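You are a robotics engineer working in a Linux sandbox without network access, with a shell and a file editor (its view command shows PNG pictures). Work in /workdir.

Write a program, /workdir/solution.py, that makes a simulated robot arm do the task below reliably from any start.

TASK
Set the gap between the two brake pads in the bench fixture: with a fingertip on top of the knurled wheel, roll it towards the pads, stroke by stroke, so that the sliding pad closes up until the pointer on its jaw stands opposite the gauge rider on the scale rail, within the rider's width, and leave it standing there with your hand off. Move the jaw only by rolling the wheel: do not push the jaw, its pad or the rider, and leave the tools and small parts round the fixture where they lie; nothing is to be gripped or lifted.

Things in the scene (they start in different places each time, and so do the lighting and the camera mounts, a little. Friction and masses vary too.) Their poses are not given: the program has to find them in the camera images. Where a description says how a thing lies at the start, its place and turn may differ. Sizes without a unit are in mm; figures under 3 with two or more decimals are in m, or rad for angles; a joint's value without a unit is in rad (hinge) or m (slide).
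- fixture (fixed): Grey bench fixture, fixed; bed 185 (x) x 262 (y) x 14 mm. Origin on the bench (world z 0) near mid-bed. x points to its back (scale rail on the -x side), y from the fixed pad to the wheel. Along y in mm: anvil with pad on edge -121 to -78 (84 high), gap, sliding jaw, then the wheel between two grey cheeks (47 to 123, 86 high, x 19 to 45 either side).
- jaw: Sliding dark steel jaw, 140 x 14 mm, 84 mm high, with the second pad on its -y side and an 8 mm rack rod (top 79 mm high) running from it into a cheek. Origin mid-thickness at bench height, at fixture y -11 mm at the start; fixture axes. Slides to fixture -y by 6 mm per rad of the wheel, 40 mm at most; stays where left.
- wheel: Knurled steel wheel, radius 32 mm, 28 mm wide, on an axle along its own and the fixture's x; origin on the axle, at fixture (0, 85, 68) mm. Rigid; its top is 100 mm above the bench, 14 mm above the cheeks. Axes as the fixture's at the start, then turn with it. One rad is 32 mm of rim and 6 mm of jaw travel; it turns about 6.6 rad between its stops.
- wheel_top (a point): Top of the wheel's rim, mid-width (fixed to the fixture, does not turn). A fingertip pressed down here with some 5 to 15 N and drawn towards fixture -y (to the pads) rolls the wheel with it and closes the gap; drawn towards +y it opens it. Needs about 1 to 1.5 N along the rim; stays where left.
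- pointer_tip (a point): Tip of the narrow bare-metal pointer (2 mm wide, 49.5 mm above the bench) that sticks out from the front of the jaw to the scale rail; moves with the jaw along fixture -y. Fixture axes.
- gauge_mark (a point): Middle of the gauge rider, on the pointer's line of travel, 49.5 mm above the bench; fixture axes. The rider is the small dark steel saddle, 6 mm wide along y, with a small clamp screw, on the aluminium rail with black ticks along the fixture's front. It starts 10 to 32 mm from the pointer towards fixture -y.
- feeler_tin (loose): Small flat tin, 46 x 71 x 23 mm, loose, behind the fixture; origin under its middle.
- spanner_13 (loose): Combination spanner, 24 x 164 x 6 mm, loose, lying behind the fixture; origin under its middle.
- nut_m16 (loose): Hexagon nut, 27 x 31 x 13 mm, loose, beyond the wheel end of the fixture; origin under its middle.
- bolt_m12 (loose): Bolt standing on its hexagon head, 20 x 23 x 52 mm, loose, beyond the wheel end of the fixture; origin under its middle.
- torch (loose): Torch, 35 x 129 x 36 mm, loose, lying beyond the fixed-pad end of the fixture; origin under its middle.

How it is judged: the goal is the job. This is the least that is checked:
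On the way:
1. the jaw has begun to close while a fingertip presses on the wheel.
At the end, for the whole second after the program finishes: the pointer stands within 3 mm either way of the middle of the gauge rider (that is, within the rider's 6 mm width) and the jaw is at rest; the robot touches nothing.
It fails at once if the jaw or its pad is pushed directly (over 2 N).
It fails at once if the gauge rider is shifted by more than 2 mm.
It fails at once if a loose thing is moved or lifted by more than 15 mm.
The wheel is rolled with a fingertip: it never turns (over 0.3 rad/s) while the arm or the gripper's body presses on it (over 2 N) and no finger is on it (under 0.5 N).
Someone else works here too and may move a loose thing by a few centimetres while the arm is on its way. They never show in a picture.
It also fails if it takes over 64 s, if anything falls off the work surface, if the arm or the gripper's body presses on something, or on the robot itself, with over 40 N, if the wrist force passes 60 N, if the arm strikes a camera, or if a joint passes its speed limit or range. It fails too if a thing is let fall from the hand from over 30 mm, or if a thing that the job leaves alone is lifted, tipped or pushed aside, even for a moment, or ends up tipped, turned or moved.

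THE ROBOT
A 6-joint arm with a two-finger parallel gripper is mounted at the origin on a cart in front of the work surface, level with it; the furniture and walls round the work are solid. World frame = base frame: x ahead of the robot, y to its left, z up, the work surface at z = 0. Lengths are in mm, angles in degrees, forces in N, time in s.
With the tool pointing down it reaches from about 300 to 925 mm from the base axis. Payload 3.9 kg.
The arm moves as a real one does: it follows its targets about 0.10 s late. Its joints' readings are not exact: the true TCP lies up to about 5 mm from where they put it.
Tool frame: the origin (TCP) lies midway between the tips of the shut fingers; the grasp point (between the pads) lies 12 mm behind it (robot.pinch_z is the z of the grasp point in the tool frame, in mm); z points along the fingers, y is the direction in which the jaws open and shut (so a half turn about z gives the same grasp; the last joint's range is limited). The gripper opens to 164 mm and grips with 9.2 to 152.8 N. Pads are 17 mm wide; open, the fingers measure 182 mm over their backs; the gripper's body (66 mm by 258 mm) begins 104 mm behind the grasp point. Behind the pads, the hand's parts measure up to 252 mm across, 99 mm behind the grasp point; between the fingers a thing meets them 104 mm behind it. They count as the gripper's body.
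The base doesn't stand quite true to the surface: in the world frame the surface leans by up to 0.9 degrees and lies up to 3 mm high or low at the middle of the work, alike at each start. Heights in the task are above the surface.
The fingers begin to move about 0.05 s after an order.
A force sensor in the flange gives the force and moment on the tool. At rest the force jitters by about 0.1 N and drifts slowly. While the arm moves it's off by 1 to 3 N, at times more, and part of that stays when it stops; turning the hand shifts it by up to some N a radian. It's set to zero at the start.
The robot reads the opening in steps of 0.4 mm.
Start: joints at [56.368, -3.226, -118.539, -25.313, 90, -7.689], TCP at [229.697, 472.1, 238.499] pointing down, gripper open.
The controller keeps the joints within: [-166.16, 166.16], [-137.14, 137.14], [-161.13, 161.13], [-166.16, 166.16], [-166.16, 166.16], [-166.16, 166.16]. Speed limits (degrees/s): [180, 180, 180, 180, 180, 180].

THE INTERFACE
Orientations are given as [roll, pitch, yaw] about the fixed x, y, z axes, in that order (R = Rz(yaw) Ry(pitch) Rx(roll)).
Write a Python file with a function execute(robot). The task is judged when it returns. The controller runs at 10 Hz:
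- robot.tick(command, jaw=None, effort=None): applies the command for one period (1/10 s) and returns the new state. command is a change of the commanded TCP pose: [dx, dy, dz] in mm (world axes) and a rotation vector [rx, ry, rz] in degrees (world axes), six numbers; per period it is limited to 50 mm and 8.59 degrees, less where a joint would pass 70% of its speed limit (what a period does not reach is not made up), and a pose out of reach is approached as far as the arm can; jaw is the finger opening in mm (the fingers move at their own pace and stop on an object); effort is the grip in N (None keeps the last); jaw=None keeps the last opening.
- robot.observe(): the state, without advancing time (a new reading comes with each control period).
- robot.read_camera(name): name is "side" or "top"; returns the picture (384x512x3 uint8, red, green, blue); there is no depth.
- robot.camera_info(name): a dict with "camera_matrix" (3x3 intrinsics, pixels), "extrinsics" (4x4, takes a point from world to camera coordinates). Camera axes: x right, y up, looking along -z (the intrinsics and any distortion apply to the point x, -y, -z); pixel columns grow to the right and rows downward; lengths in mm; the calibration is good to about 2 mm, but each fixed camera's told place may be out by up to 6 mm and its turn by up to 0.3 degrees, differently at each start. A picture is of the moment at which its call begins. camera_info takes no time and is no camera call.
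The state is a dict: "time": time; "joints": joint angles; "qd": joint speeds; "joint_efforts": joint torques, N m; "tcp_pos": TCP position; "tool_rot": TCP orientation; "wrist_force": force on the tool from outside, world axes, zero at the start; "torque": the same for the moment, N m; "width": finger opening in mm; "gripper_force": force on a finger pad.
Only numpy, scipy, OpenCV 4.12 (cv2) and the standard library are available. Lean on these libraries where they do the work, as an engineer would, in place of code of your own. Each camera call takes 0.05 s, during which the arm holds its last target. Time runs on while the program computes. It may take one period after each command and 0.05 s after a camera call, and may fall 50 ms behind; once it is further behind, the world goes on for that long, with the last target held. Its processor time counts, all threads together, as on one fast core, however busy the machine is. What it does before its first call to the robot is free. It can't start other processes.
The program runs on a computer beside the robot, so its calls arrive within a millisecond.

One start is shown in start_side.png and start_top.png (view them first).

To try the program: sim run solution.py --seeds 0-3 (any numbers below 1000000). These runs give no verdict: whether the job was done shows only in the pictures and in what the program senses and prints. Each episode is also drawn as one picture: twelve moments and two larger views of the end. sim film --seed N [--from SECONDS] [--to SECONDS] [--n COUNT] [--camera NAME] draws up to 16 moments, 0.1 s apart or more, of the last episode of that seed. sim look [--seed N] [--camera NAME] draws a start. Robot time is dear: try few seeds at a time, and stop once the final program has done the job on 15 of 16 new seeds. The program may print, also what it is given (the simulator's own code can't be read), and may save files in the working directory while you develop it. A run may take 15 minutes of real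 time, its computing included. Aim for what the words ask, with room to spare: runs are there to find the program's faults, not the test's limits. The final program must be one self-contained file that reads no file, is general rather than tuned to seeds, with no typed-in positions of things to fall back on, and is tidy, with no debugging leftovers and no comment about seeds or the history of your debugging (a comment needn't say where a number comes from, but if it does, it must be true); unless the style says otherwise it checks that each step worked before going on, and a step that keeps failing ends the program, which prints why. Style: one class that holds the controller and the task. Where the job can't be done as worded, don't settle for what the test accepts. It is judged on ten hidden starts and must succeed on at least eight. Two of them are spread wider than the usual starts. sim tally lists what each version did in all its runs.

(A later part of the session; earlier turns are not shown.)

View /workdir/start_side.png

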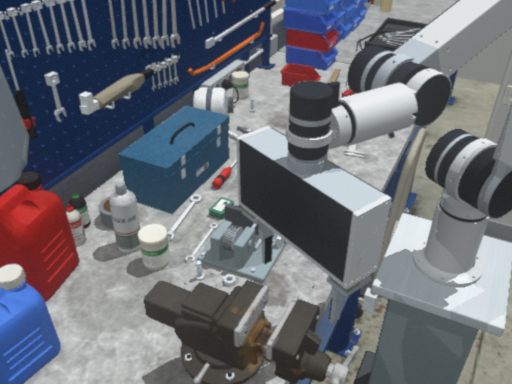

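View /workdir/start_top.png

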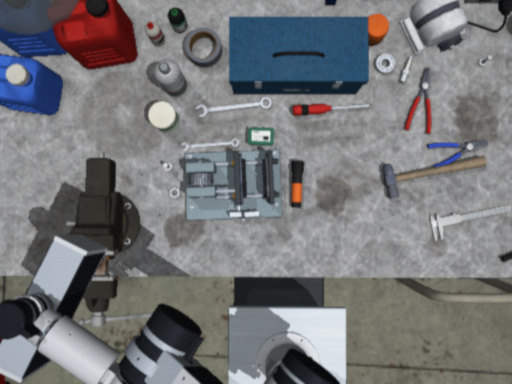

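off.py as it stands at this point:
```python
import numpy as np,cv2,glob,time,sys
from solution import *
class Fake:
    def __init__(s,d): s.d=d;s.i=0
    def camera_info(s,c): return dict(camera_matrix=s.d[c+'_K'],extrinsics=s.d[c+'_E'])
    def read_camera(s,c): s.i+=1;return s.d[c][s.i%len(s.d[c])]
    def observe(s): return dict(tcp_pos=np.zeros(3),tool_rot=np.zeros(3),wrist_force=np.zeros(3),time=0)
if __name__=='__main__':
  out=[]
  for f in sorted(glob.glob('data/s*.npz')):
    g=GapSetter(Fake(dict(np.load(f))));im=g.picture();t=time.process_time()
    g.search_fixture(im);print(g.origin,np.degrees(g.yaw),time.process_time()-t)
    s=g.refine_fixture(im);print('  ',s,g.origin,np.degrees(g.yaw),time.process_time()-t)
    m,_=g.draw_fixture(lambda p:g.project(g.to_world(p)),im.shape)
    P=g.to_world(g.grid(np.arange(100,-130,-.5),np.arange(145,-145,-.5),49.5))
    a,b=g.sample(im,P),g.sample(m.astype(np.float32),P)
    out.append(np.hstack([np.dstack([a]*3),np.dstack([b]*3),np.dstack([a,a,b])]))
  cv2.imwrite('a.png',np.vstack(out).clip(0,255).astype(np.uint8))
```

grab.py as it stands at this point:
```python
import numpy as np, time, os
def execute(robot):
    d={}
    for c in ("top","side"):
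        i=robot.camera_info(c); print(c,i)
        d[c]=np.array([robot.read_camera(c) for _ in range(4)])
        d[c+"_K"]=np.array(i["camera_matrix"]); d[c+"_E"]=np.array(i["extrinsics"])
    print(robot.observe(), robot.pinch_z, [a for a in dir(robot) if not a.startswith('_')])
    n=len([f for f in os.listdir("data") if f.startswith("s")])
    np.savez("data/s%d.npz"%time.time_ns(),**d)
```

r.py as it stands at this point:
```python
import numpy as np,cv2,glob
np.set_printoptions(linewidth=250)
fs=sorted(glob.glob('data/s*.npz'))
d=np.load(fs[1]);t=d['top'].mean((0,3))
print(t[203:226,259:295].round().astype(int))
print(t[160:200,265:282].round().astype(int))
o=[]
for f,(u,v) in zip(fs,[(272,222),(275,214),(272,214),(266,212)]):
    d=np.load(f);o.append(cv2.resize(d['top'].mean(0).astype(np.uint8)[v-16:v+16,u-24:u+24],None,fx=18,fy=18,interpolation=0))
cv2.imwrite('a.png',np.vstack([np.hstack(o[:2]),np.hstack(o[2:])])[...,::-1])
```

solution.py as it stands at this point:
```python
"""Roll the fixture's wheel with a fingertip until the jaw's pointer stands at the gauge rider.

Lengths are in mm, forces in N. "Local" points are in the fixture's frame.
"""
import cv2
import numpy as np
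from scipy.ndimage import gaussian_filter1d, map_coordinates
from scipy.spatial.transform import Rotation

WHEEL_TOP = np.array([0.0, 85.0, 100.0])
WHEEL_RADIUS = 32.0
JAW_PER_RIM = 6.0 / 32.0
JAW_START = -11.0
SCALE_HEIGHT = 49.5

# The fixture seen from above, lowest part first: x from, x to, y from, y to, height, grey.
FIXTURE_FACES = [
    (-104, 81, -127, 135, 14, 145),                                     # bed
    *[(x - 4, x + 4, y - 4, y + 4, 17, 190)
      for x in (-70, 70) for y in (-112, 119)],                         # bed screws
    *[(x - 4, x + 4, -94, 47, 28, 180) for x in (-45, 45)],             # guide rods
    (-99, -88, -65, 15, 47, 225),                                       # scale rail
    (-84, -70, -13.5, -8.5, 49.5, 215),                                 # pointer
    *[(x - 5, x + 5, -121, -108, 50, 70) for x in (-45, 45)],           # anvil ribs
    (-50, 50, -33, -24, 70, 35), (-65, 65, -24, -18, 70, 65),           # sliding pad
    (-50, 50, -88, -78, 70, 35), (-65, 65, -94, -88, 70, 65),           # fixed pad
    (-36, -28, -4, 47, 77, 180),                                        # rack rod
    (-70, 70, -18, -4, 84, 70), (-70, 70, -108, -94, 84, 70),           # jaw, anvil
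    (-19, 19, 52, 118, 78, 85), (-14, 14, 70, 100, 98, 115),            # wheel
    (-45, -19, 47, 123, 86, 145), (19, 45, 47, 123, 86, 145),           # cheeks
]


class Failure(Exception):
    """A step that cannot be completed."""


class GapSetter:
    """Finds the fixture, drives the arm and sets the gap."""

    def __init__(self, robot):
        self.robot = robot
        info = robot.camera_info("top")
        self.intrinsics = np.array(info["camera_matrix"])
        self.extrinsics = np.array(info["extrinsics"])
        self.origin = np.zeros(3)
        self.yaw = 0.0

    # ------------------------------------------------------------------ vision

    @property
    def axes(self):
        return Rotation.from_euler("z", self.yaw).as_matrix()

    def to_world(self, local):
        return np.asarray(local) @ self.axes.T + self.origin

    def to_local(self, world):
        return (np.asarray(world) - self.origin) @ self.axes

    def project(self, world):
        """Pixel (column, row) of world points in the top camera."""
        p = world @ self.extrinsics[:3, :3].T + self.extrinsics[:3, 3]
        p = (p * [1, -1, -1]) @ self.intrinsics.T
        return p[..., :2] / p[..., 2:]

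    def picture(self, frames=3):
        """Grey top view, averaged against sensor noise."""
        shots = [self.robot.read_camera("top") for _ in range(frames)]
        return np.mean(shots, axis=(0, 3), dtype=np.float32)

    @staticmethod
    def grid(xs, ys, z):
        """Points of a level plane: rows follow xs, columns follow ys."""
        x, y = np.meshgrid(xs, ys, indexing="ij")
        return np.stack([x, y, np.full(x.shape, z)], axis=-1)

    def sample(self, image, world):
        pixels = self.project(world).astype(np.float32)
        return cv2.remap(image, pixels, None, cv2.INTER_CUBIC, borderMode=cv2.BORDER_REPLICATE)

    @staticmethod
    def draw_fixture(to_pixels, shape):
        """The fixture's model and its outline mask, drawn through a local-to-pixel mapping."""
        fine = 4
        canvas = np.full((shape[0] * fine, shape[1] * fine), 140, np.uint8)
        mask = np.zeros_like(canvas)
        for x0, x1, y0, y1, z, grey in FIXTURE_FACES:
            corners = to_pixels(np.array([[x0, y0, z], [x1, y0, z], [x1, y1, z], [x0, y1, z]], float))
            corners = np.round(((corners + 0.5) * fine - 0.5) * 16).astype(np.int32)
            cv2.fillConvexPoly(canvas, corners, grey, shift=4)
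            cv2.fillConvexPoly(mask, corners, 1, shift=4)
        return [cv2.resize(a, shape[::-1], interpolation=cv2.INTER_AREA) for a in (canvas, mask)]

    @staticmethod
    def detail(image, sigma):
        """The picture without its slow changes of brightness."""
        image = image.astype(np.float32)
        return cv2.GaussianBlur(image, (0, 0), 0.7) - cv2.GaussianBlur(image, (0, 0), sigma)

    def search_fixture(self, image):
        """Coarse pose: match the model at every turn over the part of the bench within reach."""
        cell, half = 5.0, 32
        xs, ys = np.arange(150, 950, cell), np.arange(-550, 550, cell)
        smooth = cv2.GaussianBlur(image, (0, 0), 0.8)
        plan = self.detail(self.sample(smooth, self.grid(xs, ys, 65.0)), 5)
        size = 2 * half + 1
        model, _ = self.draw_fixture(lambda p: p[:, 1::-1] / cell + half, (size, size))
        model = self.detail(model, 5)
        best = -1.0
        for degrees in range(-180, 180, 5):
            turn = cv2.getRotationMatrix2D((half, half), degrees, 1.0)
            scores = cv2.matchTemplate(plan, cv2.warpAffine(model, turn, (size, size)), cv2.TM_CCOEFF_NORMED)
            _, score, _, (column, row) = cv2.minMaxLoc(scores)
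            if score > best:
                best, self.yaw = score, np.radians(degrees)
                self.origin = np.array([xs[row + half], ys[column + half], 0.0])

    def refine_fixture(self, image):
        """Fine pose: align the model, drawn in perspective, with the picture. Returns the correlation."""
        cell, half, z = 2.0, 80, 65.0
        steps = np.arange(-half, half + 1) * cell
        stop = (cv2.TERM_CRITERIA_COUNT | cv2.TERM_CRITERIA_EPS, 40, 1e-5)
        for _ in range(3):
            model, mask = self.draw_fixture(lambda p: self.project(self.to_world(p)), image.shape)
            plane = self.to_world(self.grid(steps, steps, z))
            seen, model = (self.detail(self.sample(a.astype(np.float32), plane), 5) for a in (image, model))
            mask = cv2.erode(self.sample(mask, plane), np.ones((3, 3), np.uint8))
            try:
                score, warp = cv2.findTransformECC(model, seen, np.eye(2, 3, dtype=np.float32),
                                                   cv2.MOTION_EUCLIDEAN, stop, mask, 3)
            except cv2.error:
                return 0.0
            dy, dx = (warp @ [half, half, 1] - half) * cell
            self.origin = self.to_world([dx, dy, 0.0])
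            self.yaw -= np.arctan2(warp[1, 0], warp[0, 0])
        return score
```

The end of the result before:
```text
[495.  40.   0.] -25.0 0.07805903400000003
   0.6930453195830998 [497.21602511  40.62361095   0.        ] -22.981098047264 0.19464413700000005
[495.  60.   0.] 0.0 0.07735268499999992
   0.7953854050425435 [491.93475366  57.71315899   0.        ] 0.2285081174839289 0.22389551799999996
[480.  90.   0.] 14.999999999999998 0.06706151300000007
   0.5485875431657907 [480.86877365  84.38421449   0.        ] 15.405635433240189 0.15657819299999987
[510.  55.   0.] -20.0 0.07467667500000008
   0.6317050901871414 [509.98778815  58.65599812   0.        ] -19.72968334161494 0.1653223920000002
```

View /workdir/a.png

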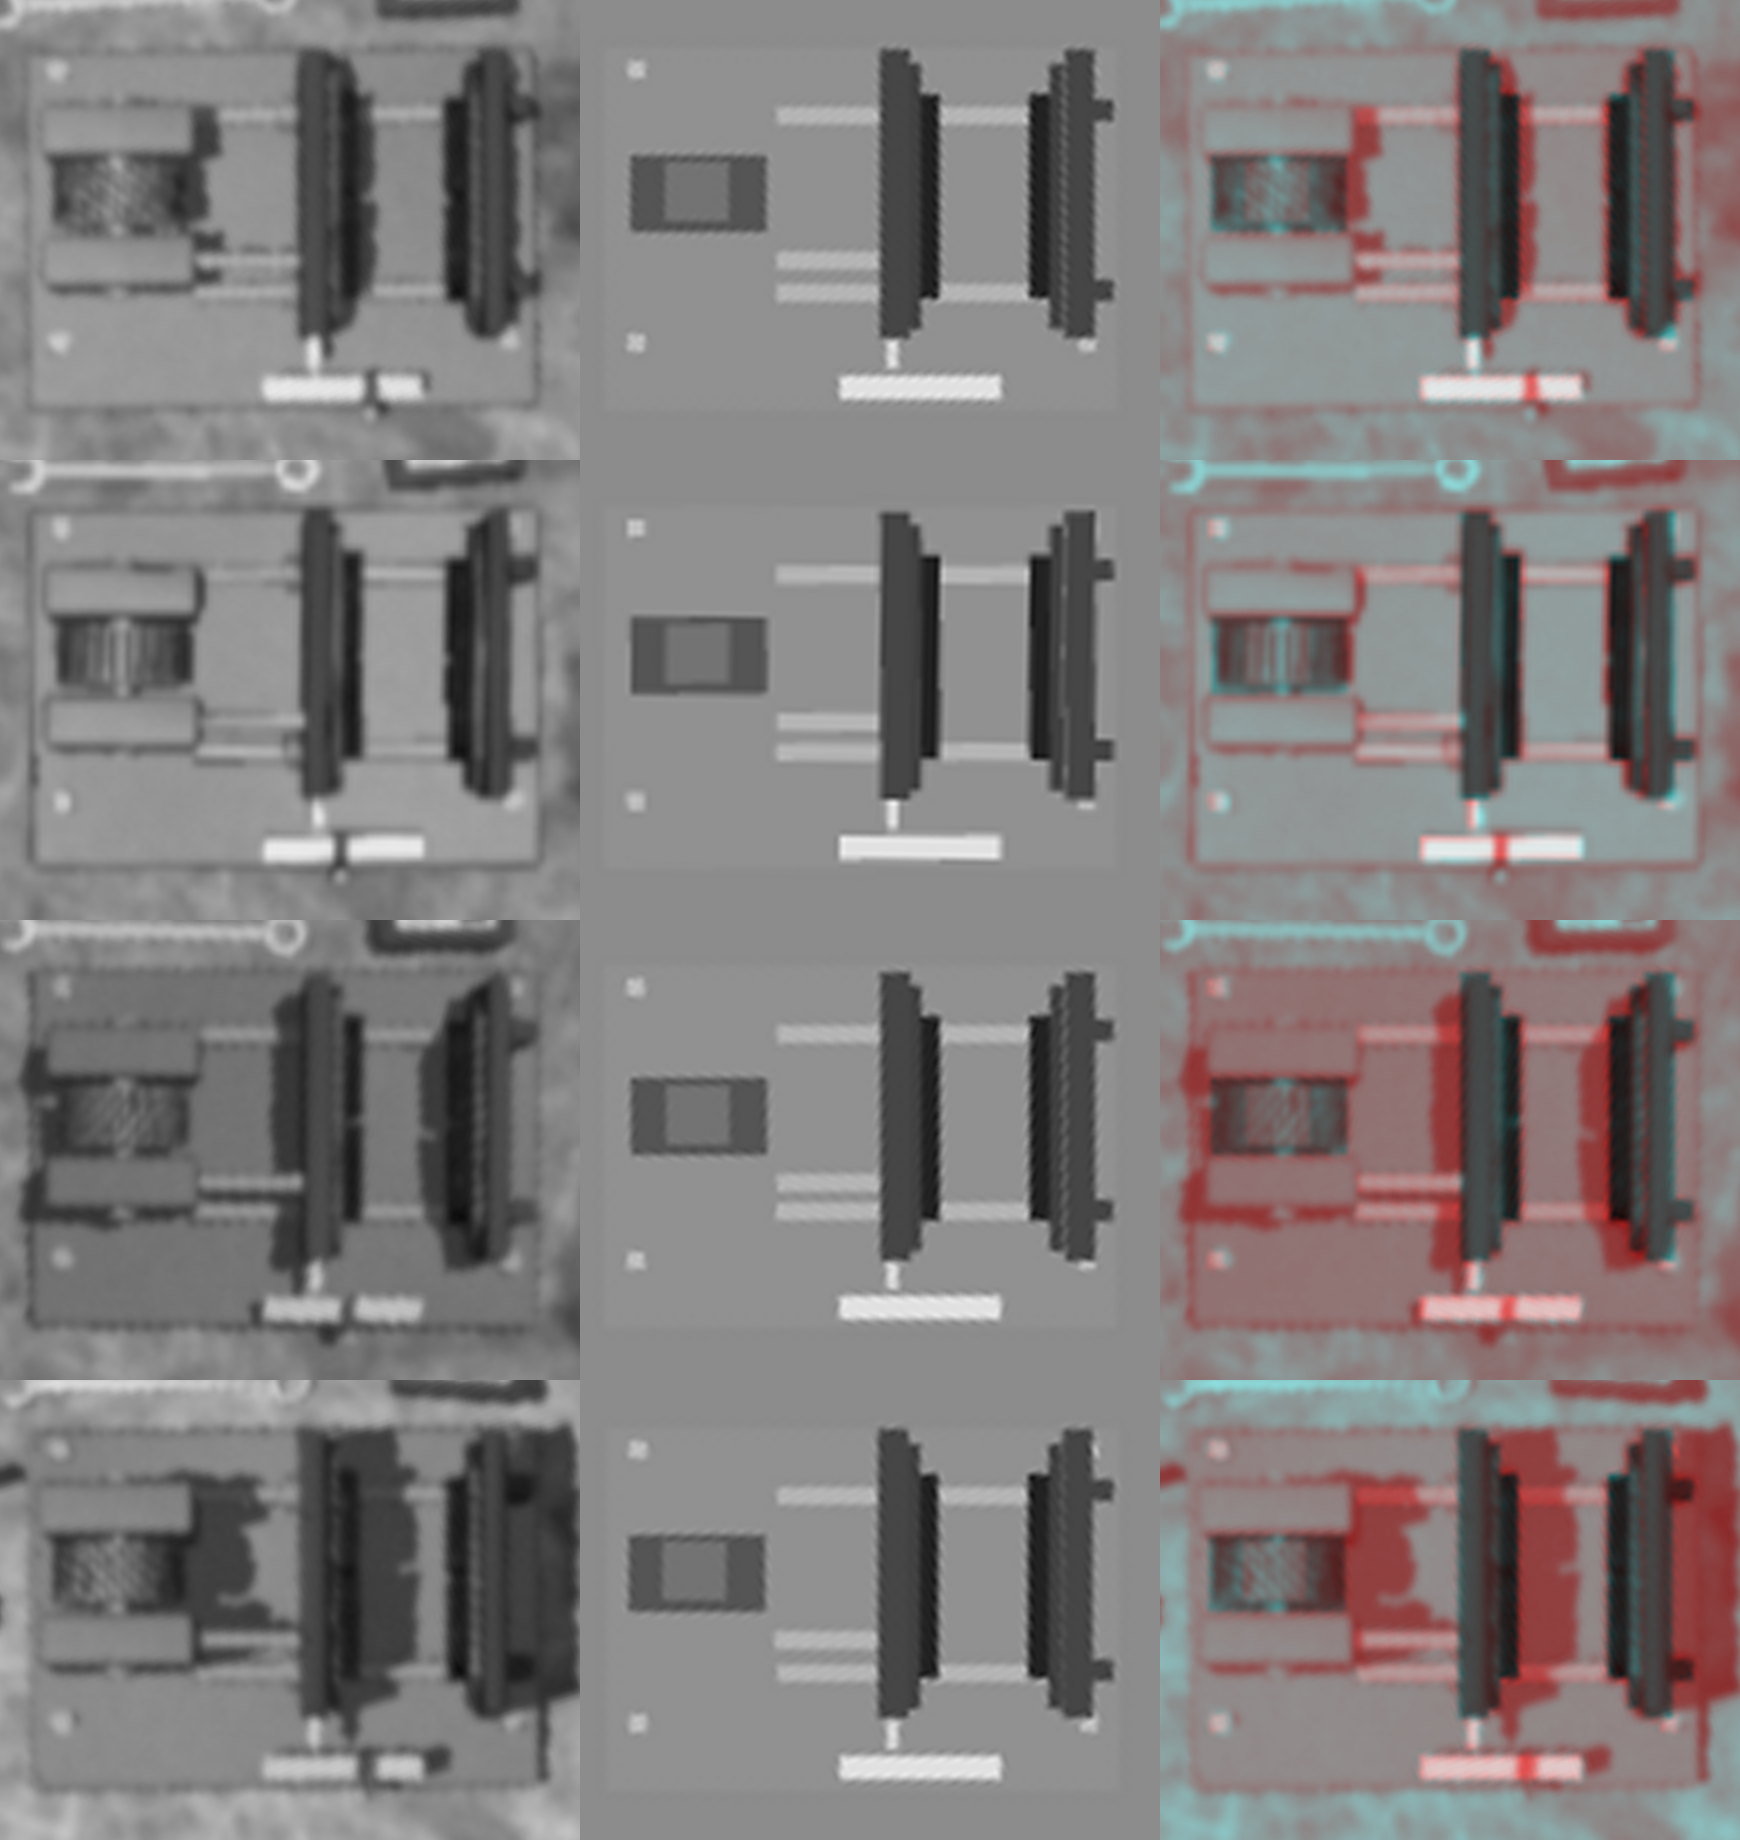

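```bash
cd /workdir; sed -i 's/for y in (-112, 119)\],   /for y in (-113, 117)],   /' solution.py; cp solution.py base.py; cat base.py - > exp.py <<'E'

def execute(robot):
    g=GapSetter(robot);im=g.picture();g.search_fixture(im);print(g.refine_fixture(im),g.origin,np.degrees(g.yaw))
    s=robot.observe();cmd=s['tcp_pos'].copy();R=Rotation.from_euler('xyz',s['tool_rot'],degrees=True)
    Rt=Rotation.from_euler('xyz',[np.pi,0,np.pi/2+g.yaw]);rv=(Rt*R.inv()).as_rotvec(degrees=True)
    top=g.to_world(WHEEL_TOP);T=top+[0,0,100];d=T-cmd;n=22
    u=np.diff((1-np.cos(np.linspace(0,np.pi,n+1)))/2)
    for k in u: s=robot.tick([*(d*k),*(rv*k)],jaw=0,effort=30)
    cmd=T.copy();F0=np.zeros(3)
    def step(dl,p=True):
        nonlocal cmd
        w=g.axes@np.array(dl,float);cmd=cmd+w;s=robot.tick([*w,0,0,0]);f=(s['wrist_force']-F0)@g.axes
        if p:print('%.1f'%s['time'],(g.to_local(cmd)-WHEEL_TOP).round(2),(g.to_local(s['tcp_pos'])-WHEEL_TOP).round(2),f.round(1),(s['torque']@g.axes).round(2),round(s['width'],1))
        return f
    for k in np.diff((1-np.cos(np.linspace(0,np.pi,11)))/2): step([0,0,-88*k],False)
    for i in range(5): f=step([0,0,0])
    F0=robot.observe()['wrist_force'].copy();print(robot.observe()['joints'])
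    pics={'t0':robot.read_camera('top'),'s0':robot.read_camera('side')}
    for i in range(50):
        f=step([0,0,-.5])
        if f[2]>2:break
    for i in range(4): f=step([0,0,0])
    for i in range(8): f=step([0,0,np.clip((f[2]-9)*.02,-.3,.3)])
    for i in range(22): f=step([0,-1,np.clip((f[2]-9)*.03,-.5,.5)])
    for i in range(3): f=step([0,0,0])
    pics.update(t1=robot.read_camera('top'),s1=robot.read_camera('side'))
    for i in range(4): f=step([0,0,3])
    for i in range(3): f=step([0,0,0])
    pics.update(t2=robot.read_camera('top'),s2=robot.read_camera('side'))
    cv2.imwrite('a.png',cv2.resize(np.vstack([np.hstack([pics['t%d'%i][100:300,150:350] for i in range(3)]),np.hstack([pics['s%d'%i][100:300,150:350] for i in range(3)])]),None,fx=3,fy=3,interpolation=2)[...,::-1])
E
sim run exp.py --seeds 0
```

View /workdir/a.png

```text
seed 0: ran (12.55 s)
  peaks (forces smoothed over 0.04 s; joint_speed as a share of its limit): {'wrist_N': 21.02, 'joint_speed': 0.23}
  printed:
    0.6930876313936933 [497.22268594  40.68014825   0.        ] -22.985979704859748
    3.5 [-0.  0. 12.] [-0.02  0.26 12.6 ] [-1.  -0.2 -0.3] [-0.02  0.05  0.  ] 0.4
    3.5 [-0.  0. 12.] [ 0.15  0.29 12.49] [-1.   0.1  0.3] [-0.    0.05 -0.01] 0.4
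    3.6 [-0.  0. 12.] [ 0.17  0.27 12.49] [-1.2  0.2  0.2] [-0.01  0.04  0.  ] 0.4
    3.8 [-0.  0. 12.] [ 0.12  0.23 12.45] [-1.1  0.2 -0.4] [-0.01  0.05  0.01] 0.4
    3.9 [-0.  0. 12.] [ 0.1   0.21 12.42] [-1.2 -0.   0.1] [-0.01  0.04  0.  ] 0.4
    [   5.20777027   11.62780696 -127.84337658  -49.51435073   90.03921597
      -61.80906718]
    4.0 [-0.   0.  11.5] [ 0.07  0.19 12.23] [ 0.1  0.1 -0.2] [-0.01  0.05  0.  ] 0.4
    4.2 [-0.  0. 11.] [ 0.03  0.17 11.73] [-0.   0.5  0.2] [-0.    0.04  0.  ] 0.4
    4.2 [-0.   0.  10.5] [1.000e-02 1.600e-01 1.121e+01] [0.9 0.4 0.2] [ 0.    0.02 -0.  ] 0.4
    4.3 [-0.  0. 10.] [1.00e-02 1.60e-01 1.07e+01] [ 0.7 -0.2 -0.4] [-0.01  0.01 -0.  ] 0.4
    4.5 [-0.   0.   9.5] [1.00e-02 1.60e-01 1.02e+01] [ 0.7  0.2 -0.5] [-0.02  0.02 -0.  ] 0.4
    4.5 [-0.  0.  9.] [0.01 0.16 9.71] [0.8 0.2 0.2] [-0.01  0.02  0.01] 0.4
    4.7 [-0.   0.   8.5] [0.02 0.16 9.21] [ 0.6  0.1 -0.1] [-0.02  0.04  0.  ] 0.4
    4.8 [-0.  0.  8.] [0.02 0.17 8.71] [ 0.8 -0.4  0.4] [-0.02  0.02  0.  ] 0.4
    4.8 [-0.   0.   7.5] [0.01 0.17 8.21] [ 0.8 -0.4 -0.2] [-0.02  0.02  0.  ] 0.4
    5.0 [-0.  0.  7.] [0.02 0.17 7.71] [ 0.6  0.3 -0.3] [-0.01  0.04 -0.  ] 0.4
    5.0 [-0.   0.   6.5] [0.02 0.17 7.21] [ 0.4 -0.2  0.1] [-0.02  0.03 -0.  ] 0.4
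    5.2 [-0.  0.  6.] [0.02 0.16 6.71] [ 0.2 -0.4 -0.1] [-0.03  0.03 -0.  ] 0.4
    5.2 [-0.   0.   5.5] [0.02 0.17 6.22] [ 0.5 -1.   0.2] [-0.02  0.02  0.01] 0.4
    5.3 [-0.  0.  5.] [0.02 0.17 5.71] [0.6 0.3 0.5] [-0.01  0.03  0.01] 0.4
    5.5 [-0.   0.   4.5] [0.02 0.17 5.22] [ 0.6 -0.2  0.3] [-0.01  0.02  0.01] 0.4
    5.5 [-0.  0.  4.] [0.02 0.17 4.71] [ 0.9 -0.2  0.5] [-0.01  0.01  0.01] 0.4
    5.7 [-0.   0.   3.5] [0.02 0.17 4.21] [ 0.3 -0.1  0.2] [-0.01  0.03  0.01] 0.4
    5.8 [-0.  0.  3.] [0.02 0.17 3.72] [ 1.  -0.2 -0. ] [-0.    0.02  0.01] 0.4
    5.8 [-0.   0.   2.5] [0.02 0.17 3.21] [ 0.7  0.2 -0.2] [ 0.01  0.02 -0.01] 0.4
    6.0 [-0.  0.  2.] [0.02 0.17 2.72] [ 1.2 -0.  -0.1] [-0.02  0.   -0.  ] 0.4
    6.0 [-0.   0.   1.5] [0.02 0.17 2.22] [ 0.6 -0.   0.1] [-0.01  0.03 -0.  ] 0.4
    6.2 [-0.  0.  1.] [0.01 0.16 1.71] [ 1.   0.3 -0.3] [0.01 0.01 0.  ] 0.4
    6.2 [-0.   0.   0.5] [0.02 0.17 1.21] [ 0.7  0.1 -0.2] [-0.01  0.01 -0.  ] 0.4
    6.3 [-0.  0.  0.] [0.02 0.17 0.71] [0.9 0.5 0.2] [ 0.01  0.02 -0.01] 0.4
    6.5 [-0.   0.  -0.5] [0.02 0.17 0.22] [0.6 0.3 0.1] [0.   0.02 0.01] 0.4
    6.5 [-0.  0. -1.] [ 0.02  0.17 -0.28] [ 0.5 -0.2  0.6] [-0.02  0.04  0.  ] 0.4
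    6.7 [-0.   0.  -1.5] [ 0.18  0.25 -0.48] [-5.9 -3.9 11. ] [-1.13  1.77 -0.04] 0.4
    6.8 [-0.   0.  -1.5] [ 0.25  0.29 -0.54] [-9.8 -5.6 17.3] [-1.8   2.88 -0.05] 0.4
    6.8 [-0.   0.  -1.5] [ 0.26  0.29 -0.54] [-9.8 -5.9 17.1] [-1.8   2.9  -0.05] 0.4
    7.0 [-0.   0.  -1.5] [ 0.26  0.29 -0.54] [-10.3  -5.9  17.2] [-1.8   2.91 -0.05] 0.4
    7.0 [-0.   0.  -1.5] [ 0.26  0.29 -0.54] [-9.9 -6.1 17.1] [-1.79  2.91 -0.05] 0.4
    7.2 [-0.    0.   -1.34] [ 0.26  0.29 -0.54] [-10.3  -6.1  16.7] [-1.79  2.91 -0.05] 0.4
    7.2 [-0.    0.   -1.18] [ 0.26  0.29 -0.54] [-10.3  -6.1  16.8] [-1.8   2.91 -0.05] 0.4
    7.3 [-0.    0.   -1.03] [ 0.26  0.29 -0.54] [-10.1  -5.5  17.2] [-1.79  2.91 -0.05] 0.4
    7.5 [-0.    0.   -0.86] [ 0.25  0.29 -0.54] [-9.4 -5.7 17.6] [-1.72  2.78 -0.05] 0.4
    7.5 [-0.    0.   -0.69] [ 0.21  0.27 -0.53] [-7.7 -4.2 16. ] [-1.34  2.25 -0.05] 0.4
    7.7 [-0.    0.   -0.55] [ 0.16  0.25 -0.49] [-4.9 -2.7 13. ] [-0.9   1.52 -0.04] 0.4
    7.8 [-0.    0.   -0.47] [ 0.12  0.22 -0.47] [-3.2 -1.4 10.6] [-0.61  1.01 -0.03] 0.4
    7.8 [-0.    0.   -0.44] [ 0.11  0.21 -0.45] [-2.1 -1.   9.7] [-0.45  0.76 -0.03] 0.4
    8.0 [-0.   -1.   -0.42] [ 0.11  0.16 -0.4 ] [-2.1  1.4  6.3] [ 0.14  0.8  -0.01] 0.4
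    8.1 [-0.  -2.  -0.5] [ 0.12 -0.32 -0.37] [-2.1  2.1  4.6] [ 0.27  0.81 -0.01] 0.4
    8.2 [-0.   -3.   -0.63] [ 0.1  -1.35 -0.39] [-1.5  1.5  5.8] [ 0.27  0.57 -0.  ] 0.4
    8.2 [ 0.   -4.   -0.73] [ 0.12 -2.36 -0.42] [-1.9  0.7  7.4] [0.25 0.7  0.01] 0.4
    8.3 [ 0.   -5.   -0.78] [ 0.14 -3.33 -0.44] [-2.6  0.5  8.4] [0.25 0.86 0.01] 0.4
    8.4 [ 0.  -6.  -0.8] [ 0.15 -4.3  -0.44] [-2.9  1.4  8.4] [0.28 0.91 0.01] 0.4
    8.6 [ 0.   -7.   -0.81] [ 0.16 -5.29 -0.45] [-2.9  1.5  7.7] [0.29 0.91 0.02] 0.4
    8.7 [ 0.   -8.   -0.85] [ 0.17 -6.28 -0.46] [-2.6  0.8  7.9] [0.29 0.93 0.02] 0.4
    8.8 [ 0.   -9.   -0.89] [ 0.18 -7.26 -0.47] [-2.9  1.5  8. ] [0.31 0.96 0.02] 0.4
    8.8 [  0.   -10.    -0.91] [ 0.19 -8.25 -0.48] [-3.2  1.5  8.4] [0.31 1.03 0.02] 0.4
    8.9 [  0.   -11.    -0.93] [ 0.2  -9.23 -0.49] [-3.8  0.8  8.8] [0.31 1.06 0.04] 0.4
    9.1 [  0.   -12.    -0.94] [  0.21 -10.23  -0.49] [-3.4  0.4  8.4] [0.3  1.03 0.05] 0.4
    9.2 [  0.   -13.    -0.95] [  0.22 -11.24  -0.5 ] [-2.9  1.1  8.5] [0.31 0.98 0.03] 0.4
    9.2 [  0.   -14.    -0.97] [  0.22 -12.26  -0.53] [-2.9  0.9  8.8] [0.28 0.93 0.04] 0.4
    9.3 [  0.   -15.    -0.97] [  0.22 -13.29  -0.57] [-1.6  1.2  7.7] [0.24 0.79 0.02] 0.4
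    9.4 [  0.   -16.    -1.01] [  0.22 -14.34  -0.63] [-1.7  0.7  6.8] [0.19 0.63 0.03] 0.4
    9.6 [  0.   -17.    -1.08] [  0.22 -15.39  -0.72] [-1.   0.6  6.1] [0.16 0.49 0.02] 0.4
    9.7 [  0.   -18.    -1.17] [  0.21 -16.44  -0.83] [-0.4 -0.2  5.8] [0.1  0.34 0.02] 0.4
    9.8 [  0.   -19.    -1.26] [  0.2  -17.49  -0.98] [ 0.2 -0.3  4.6] [0.09 0.17 0.02] 0.4
    9.8 [  0.   -20.    -1.39] [  0.17 -18.63  -1.14] [1.4 0.9 4. ] [ 0.14 -0.08 -0.  ] 0.4
    9.9 [  0.   -21.    -1.54] [  0.09 -19.88  -1.34] [2.  0.7 2.4] [ 0.18 -0.29 -0.01] 0.4
    10.1 [  0.   -22.    -1.74] [ -0.1  -20.98  -1.59] [0.7 1.  1.1] [ 0.2  -0.09  0.  ] 0.4
    10.2 [  0.   -22.    -1.74] [ -0.25 -21.78  -1.8 ] [1.  1.3 0.9] [ 0.14 -0.01  0.  ] 0.4
    10.2 [  0.   -22.    -1.74] [ -0.26 -21.95  -1.8 ] [0.6 0.6 0.7] [ 0.07  0.03 -0.  ] 0.4
    10.3 [  0.   -22.    -1.74] [ -0.23 -22.    -1.76] [0.9 0.4 0.1] [ 0.01  0.04 -0.  ] 0.4
    10.6 [  0.   -22.     1.26] [ -0.28 -22.05  -1.03] [1.1 0.7 0. ] [ 0.02 -0.01  0.  ] 0.4
    10.7 [  0.   -22.     4.26] [ -0.76 -22.29   1.19] [ 1.2 -0.  -0.2] [-0.01  0.02 -0.01] 0.4
    10.8 [  0.   -22.     7.26] [ -0.4  -22.11   4.53] [ 0.2 -0.3 -0.3] [-0.02  0.03  0.01] 0.4
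    10.8 [  0.   -22.    10.26] [ -0.19 -22.     7.73] [ 0.4  0.1 -0.6] [-0.01  0.03 -0.  ] 0.4
    10.9 [  0.   -22.    10.26] [  0.06 -21.88  10.21] [ 1.   0.2 -0.5] [0. 0. 0.] 0.4
    11.1 [  0.   -22.    10.26] [ 2.000e-02 -2.190e+01  1.054e+01] [ 0.9  0.2 -1.1] [-0.01  0.02 -0.  ] 0.4
    11.2 [  0.   -22.    10.26] [ -0.04 -21.93  10.49] [ 0.7  0.  -1.5] [-0.01  0.01  0.  ] 0.4
seed 0 drawn, picture: /workdir/pics/film_5_0.png
1 run
```

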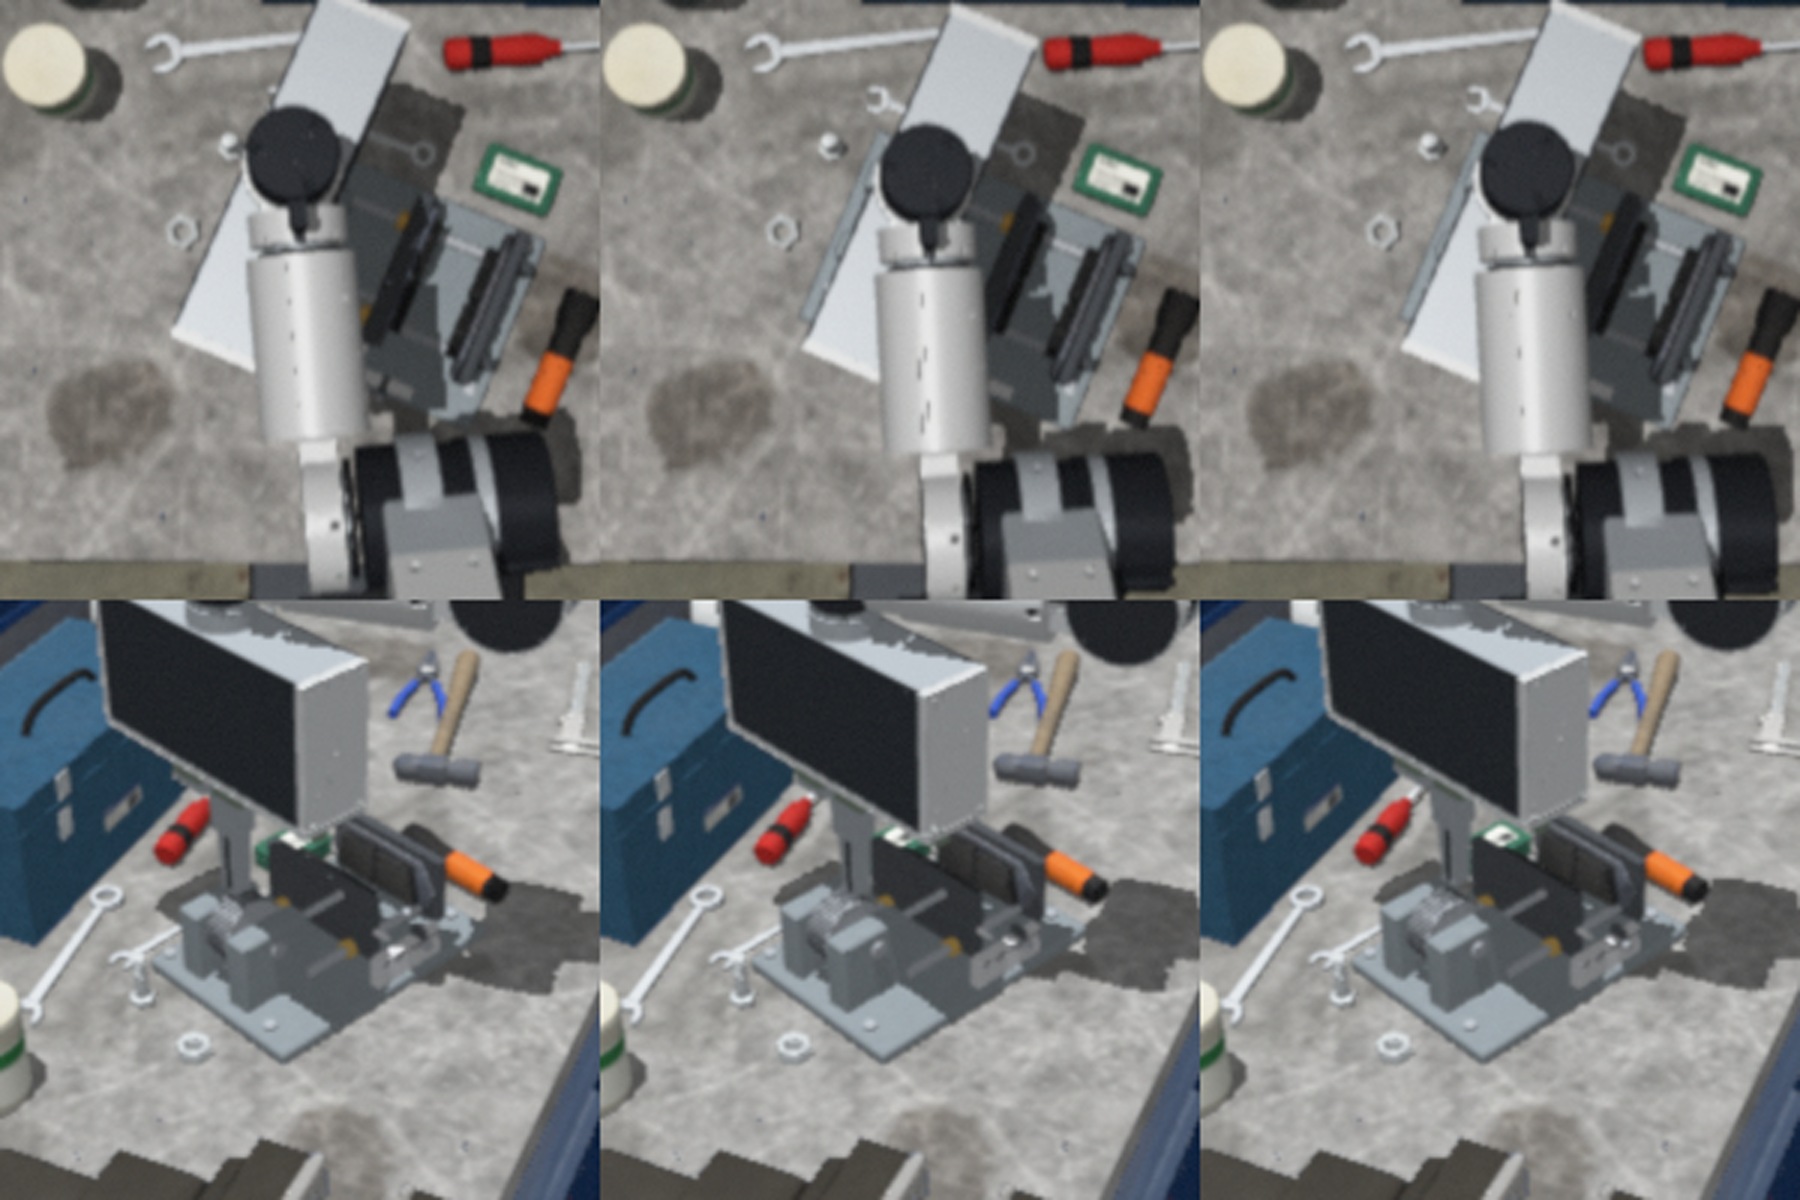

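```bash
cd /workdir; cat > grab.py <<'E'
import numpy as np, time
def execute(robot):
    i=robot.camera_info("top")
    np.savez("data/s%d.npz"%time.time_ns(),top=np.array([robot.read_camera("top") for _ in range(3)]),top_K=i["camera_matrix"],top_E=i["extrinsics"])
E
sim run grab.py --seeds 4-23 | tail -1; cat > off2.py <<'E'
from off import *
out=[]
for f in sorted(glob.glob('data/s*.npz')):
    d=dict(np.load(f));g=GapSetter(Fake(d));im=g.picture()
    g.search_fixture(im);s=g.refine_fixture(im);print(len(out),round(s,2),g.origin.round(),np.degrees(g.yaw).round(1))
    P=g.to_world(g.grid(np.arange(90,-115,-.7),np.arange(140,-135,-.7),49.5))
    a=g.sample(d['top'].mean(0).astype(np.uint8),P)[...,::-1].copy();cv2.putText(a,str(len(out)),(5,25),0,.8,(0,0,255),2);out.append(a)
cv2.imwrite('a.png',np.vstack([np.hstack(out[i:i+4]) for i in range(0,24,4)]))
E
python3 off2.py
```

View /workdir/a.png

```text
20 run
0 0.69 [497.  41.   0.] -23.0
1 0.8 [492.  58.   0.] 0.2
2 0.55 [481.  84.   0.] 15.4
3 0.63 [510.  59.   0.] -19.7
4 0.73 [488.  58.   0.] -20.3
5 0.75 [486. 117.   0.] -13.9
6 0.74 [486.  95.   0.] -8.0
7 0.57 [502.  35.   0.] -11.6
8 0.71 [503. 143.   0.] 8.2
9 0.58 [482.  39.   0.] 4.6
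10 0.59 [500. -24.   0.] 8.3
11 0.33 [746. -82.   0.] -88.7
12 0.78 [451. 178.   0.] -16.3
13 0.76 [510.  75.   0.] -12.5
14 0.51 [487. -29.   0.] 11.9
15 0.66 [482. 117.   0.] -21.1
16 0.68 [516.  74.   0.] -9.2
17 0.58 [487. -54.   0.] -8.2
18 0.81 [483.  53.   0.] -19.5
19 0.78 [475. 134.   0.] -20.2
20 0.25 [509.  13.   0.] 2.5
21 0.54 [513.  29.   0.] -19.2
22 0.62 [481. -29.   0.] 3.0
23 0.28 [754. -88.   0.] -91.0
```

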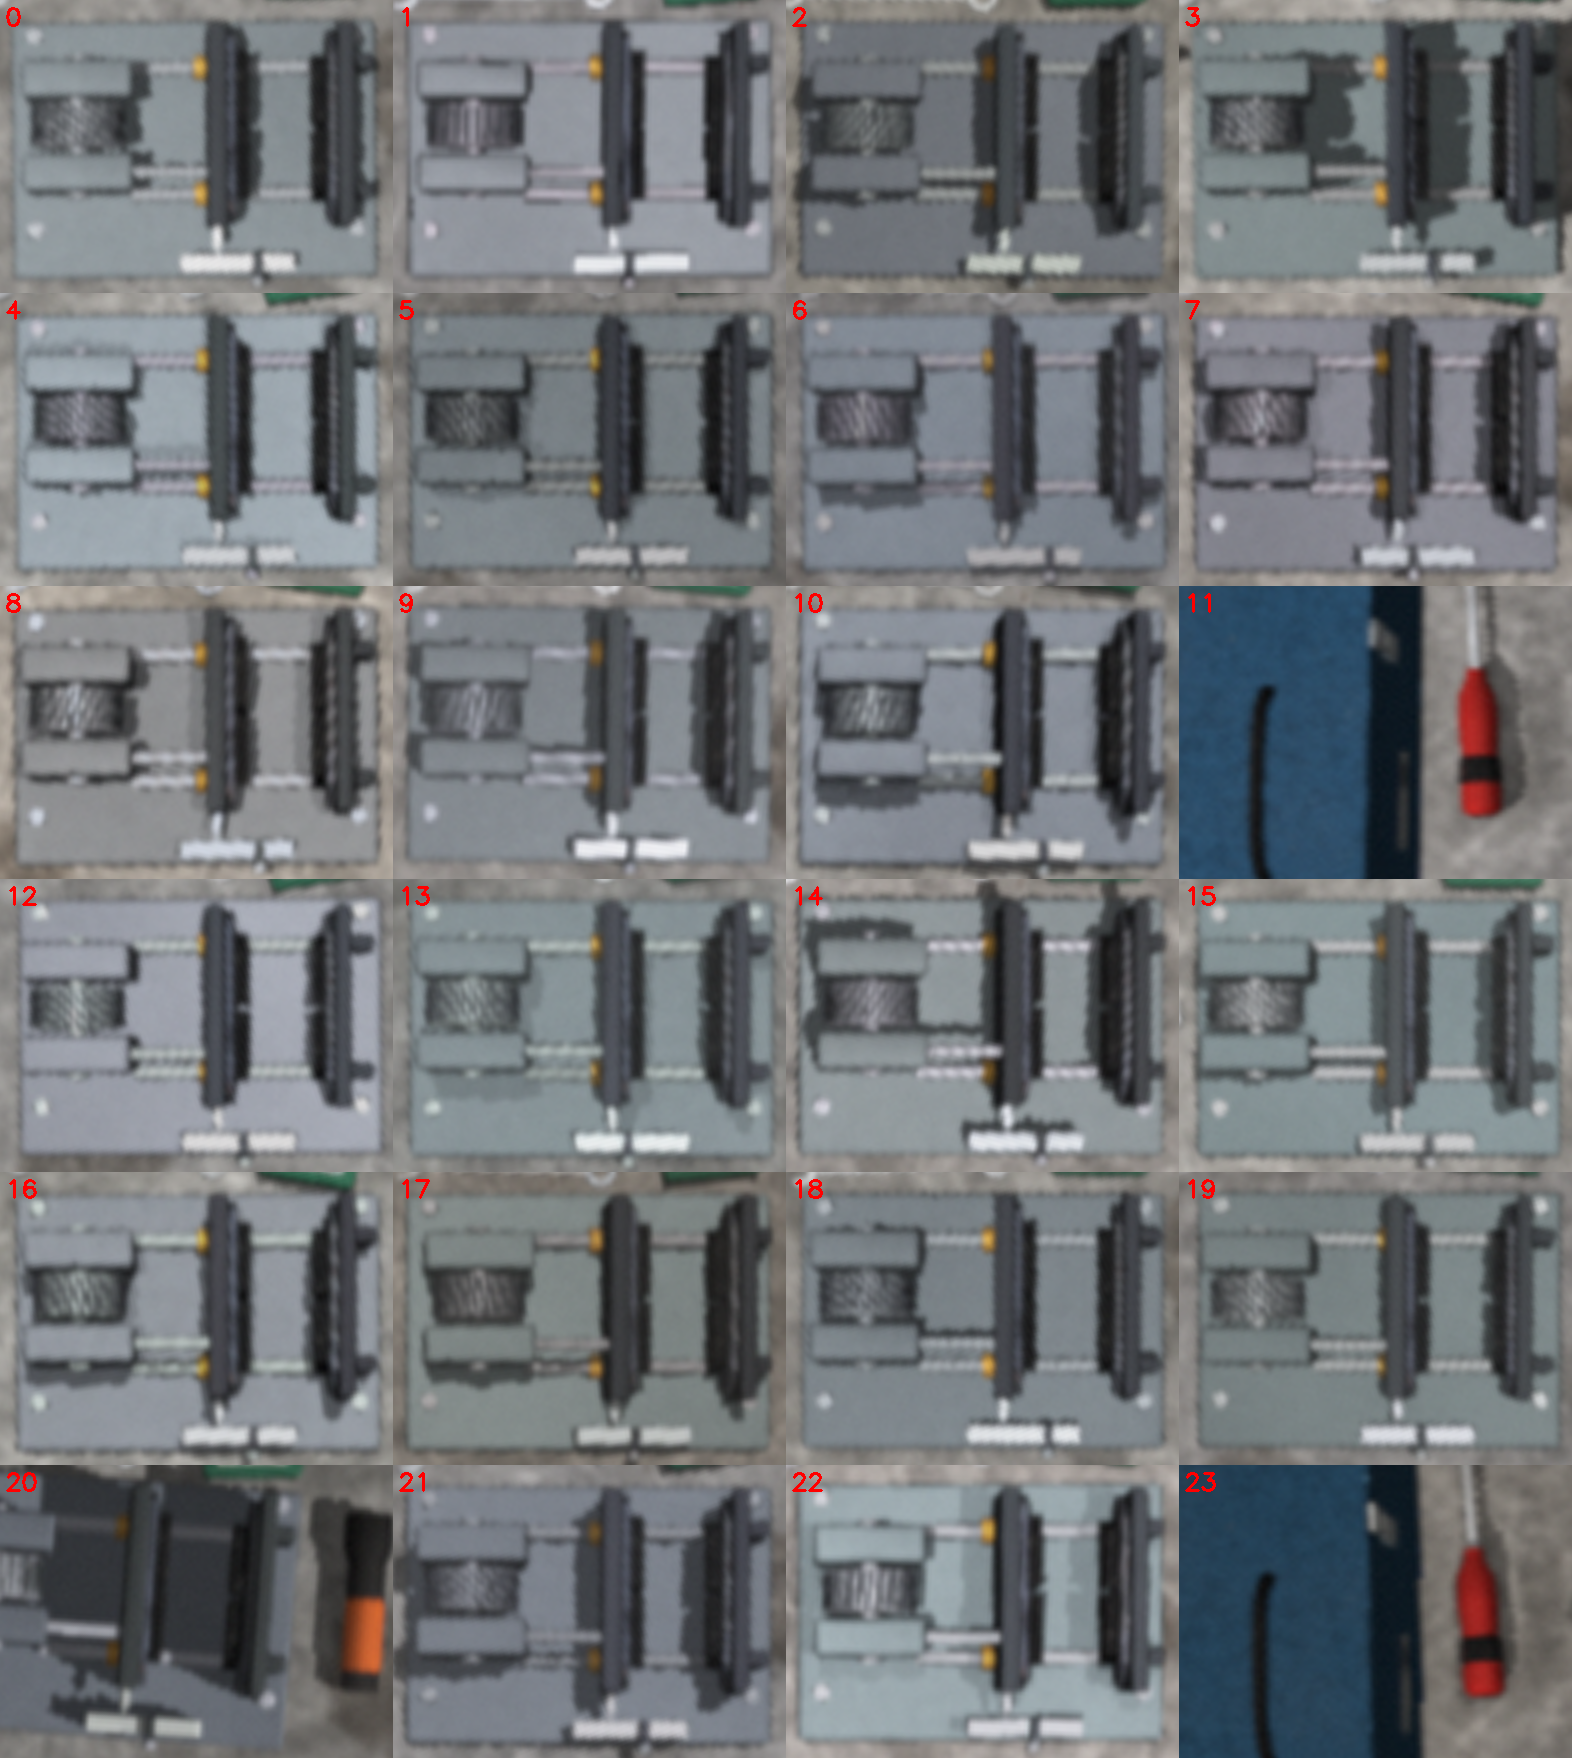

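```bash
cd /workdir; python3 -c "
import numpy as np,cv2,glob
fs=sorted(glob.glob('data/s*.npz'))
o=[cv2.resize(np.load(fs[i])['top'].mean(0).astype(np.uint8)[110:270,150:380],None,fx=4,fy=4,interpolation=2) for i in (11,20,23,6)]
cv2.imwrite('a.png',np.vstack([np.hstack(o[:2]),np.hstack(o[2:])])[...,::-1])"
```

View /workdir/a.png

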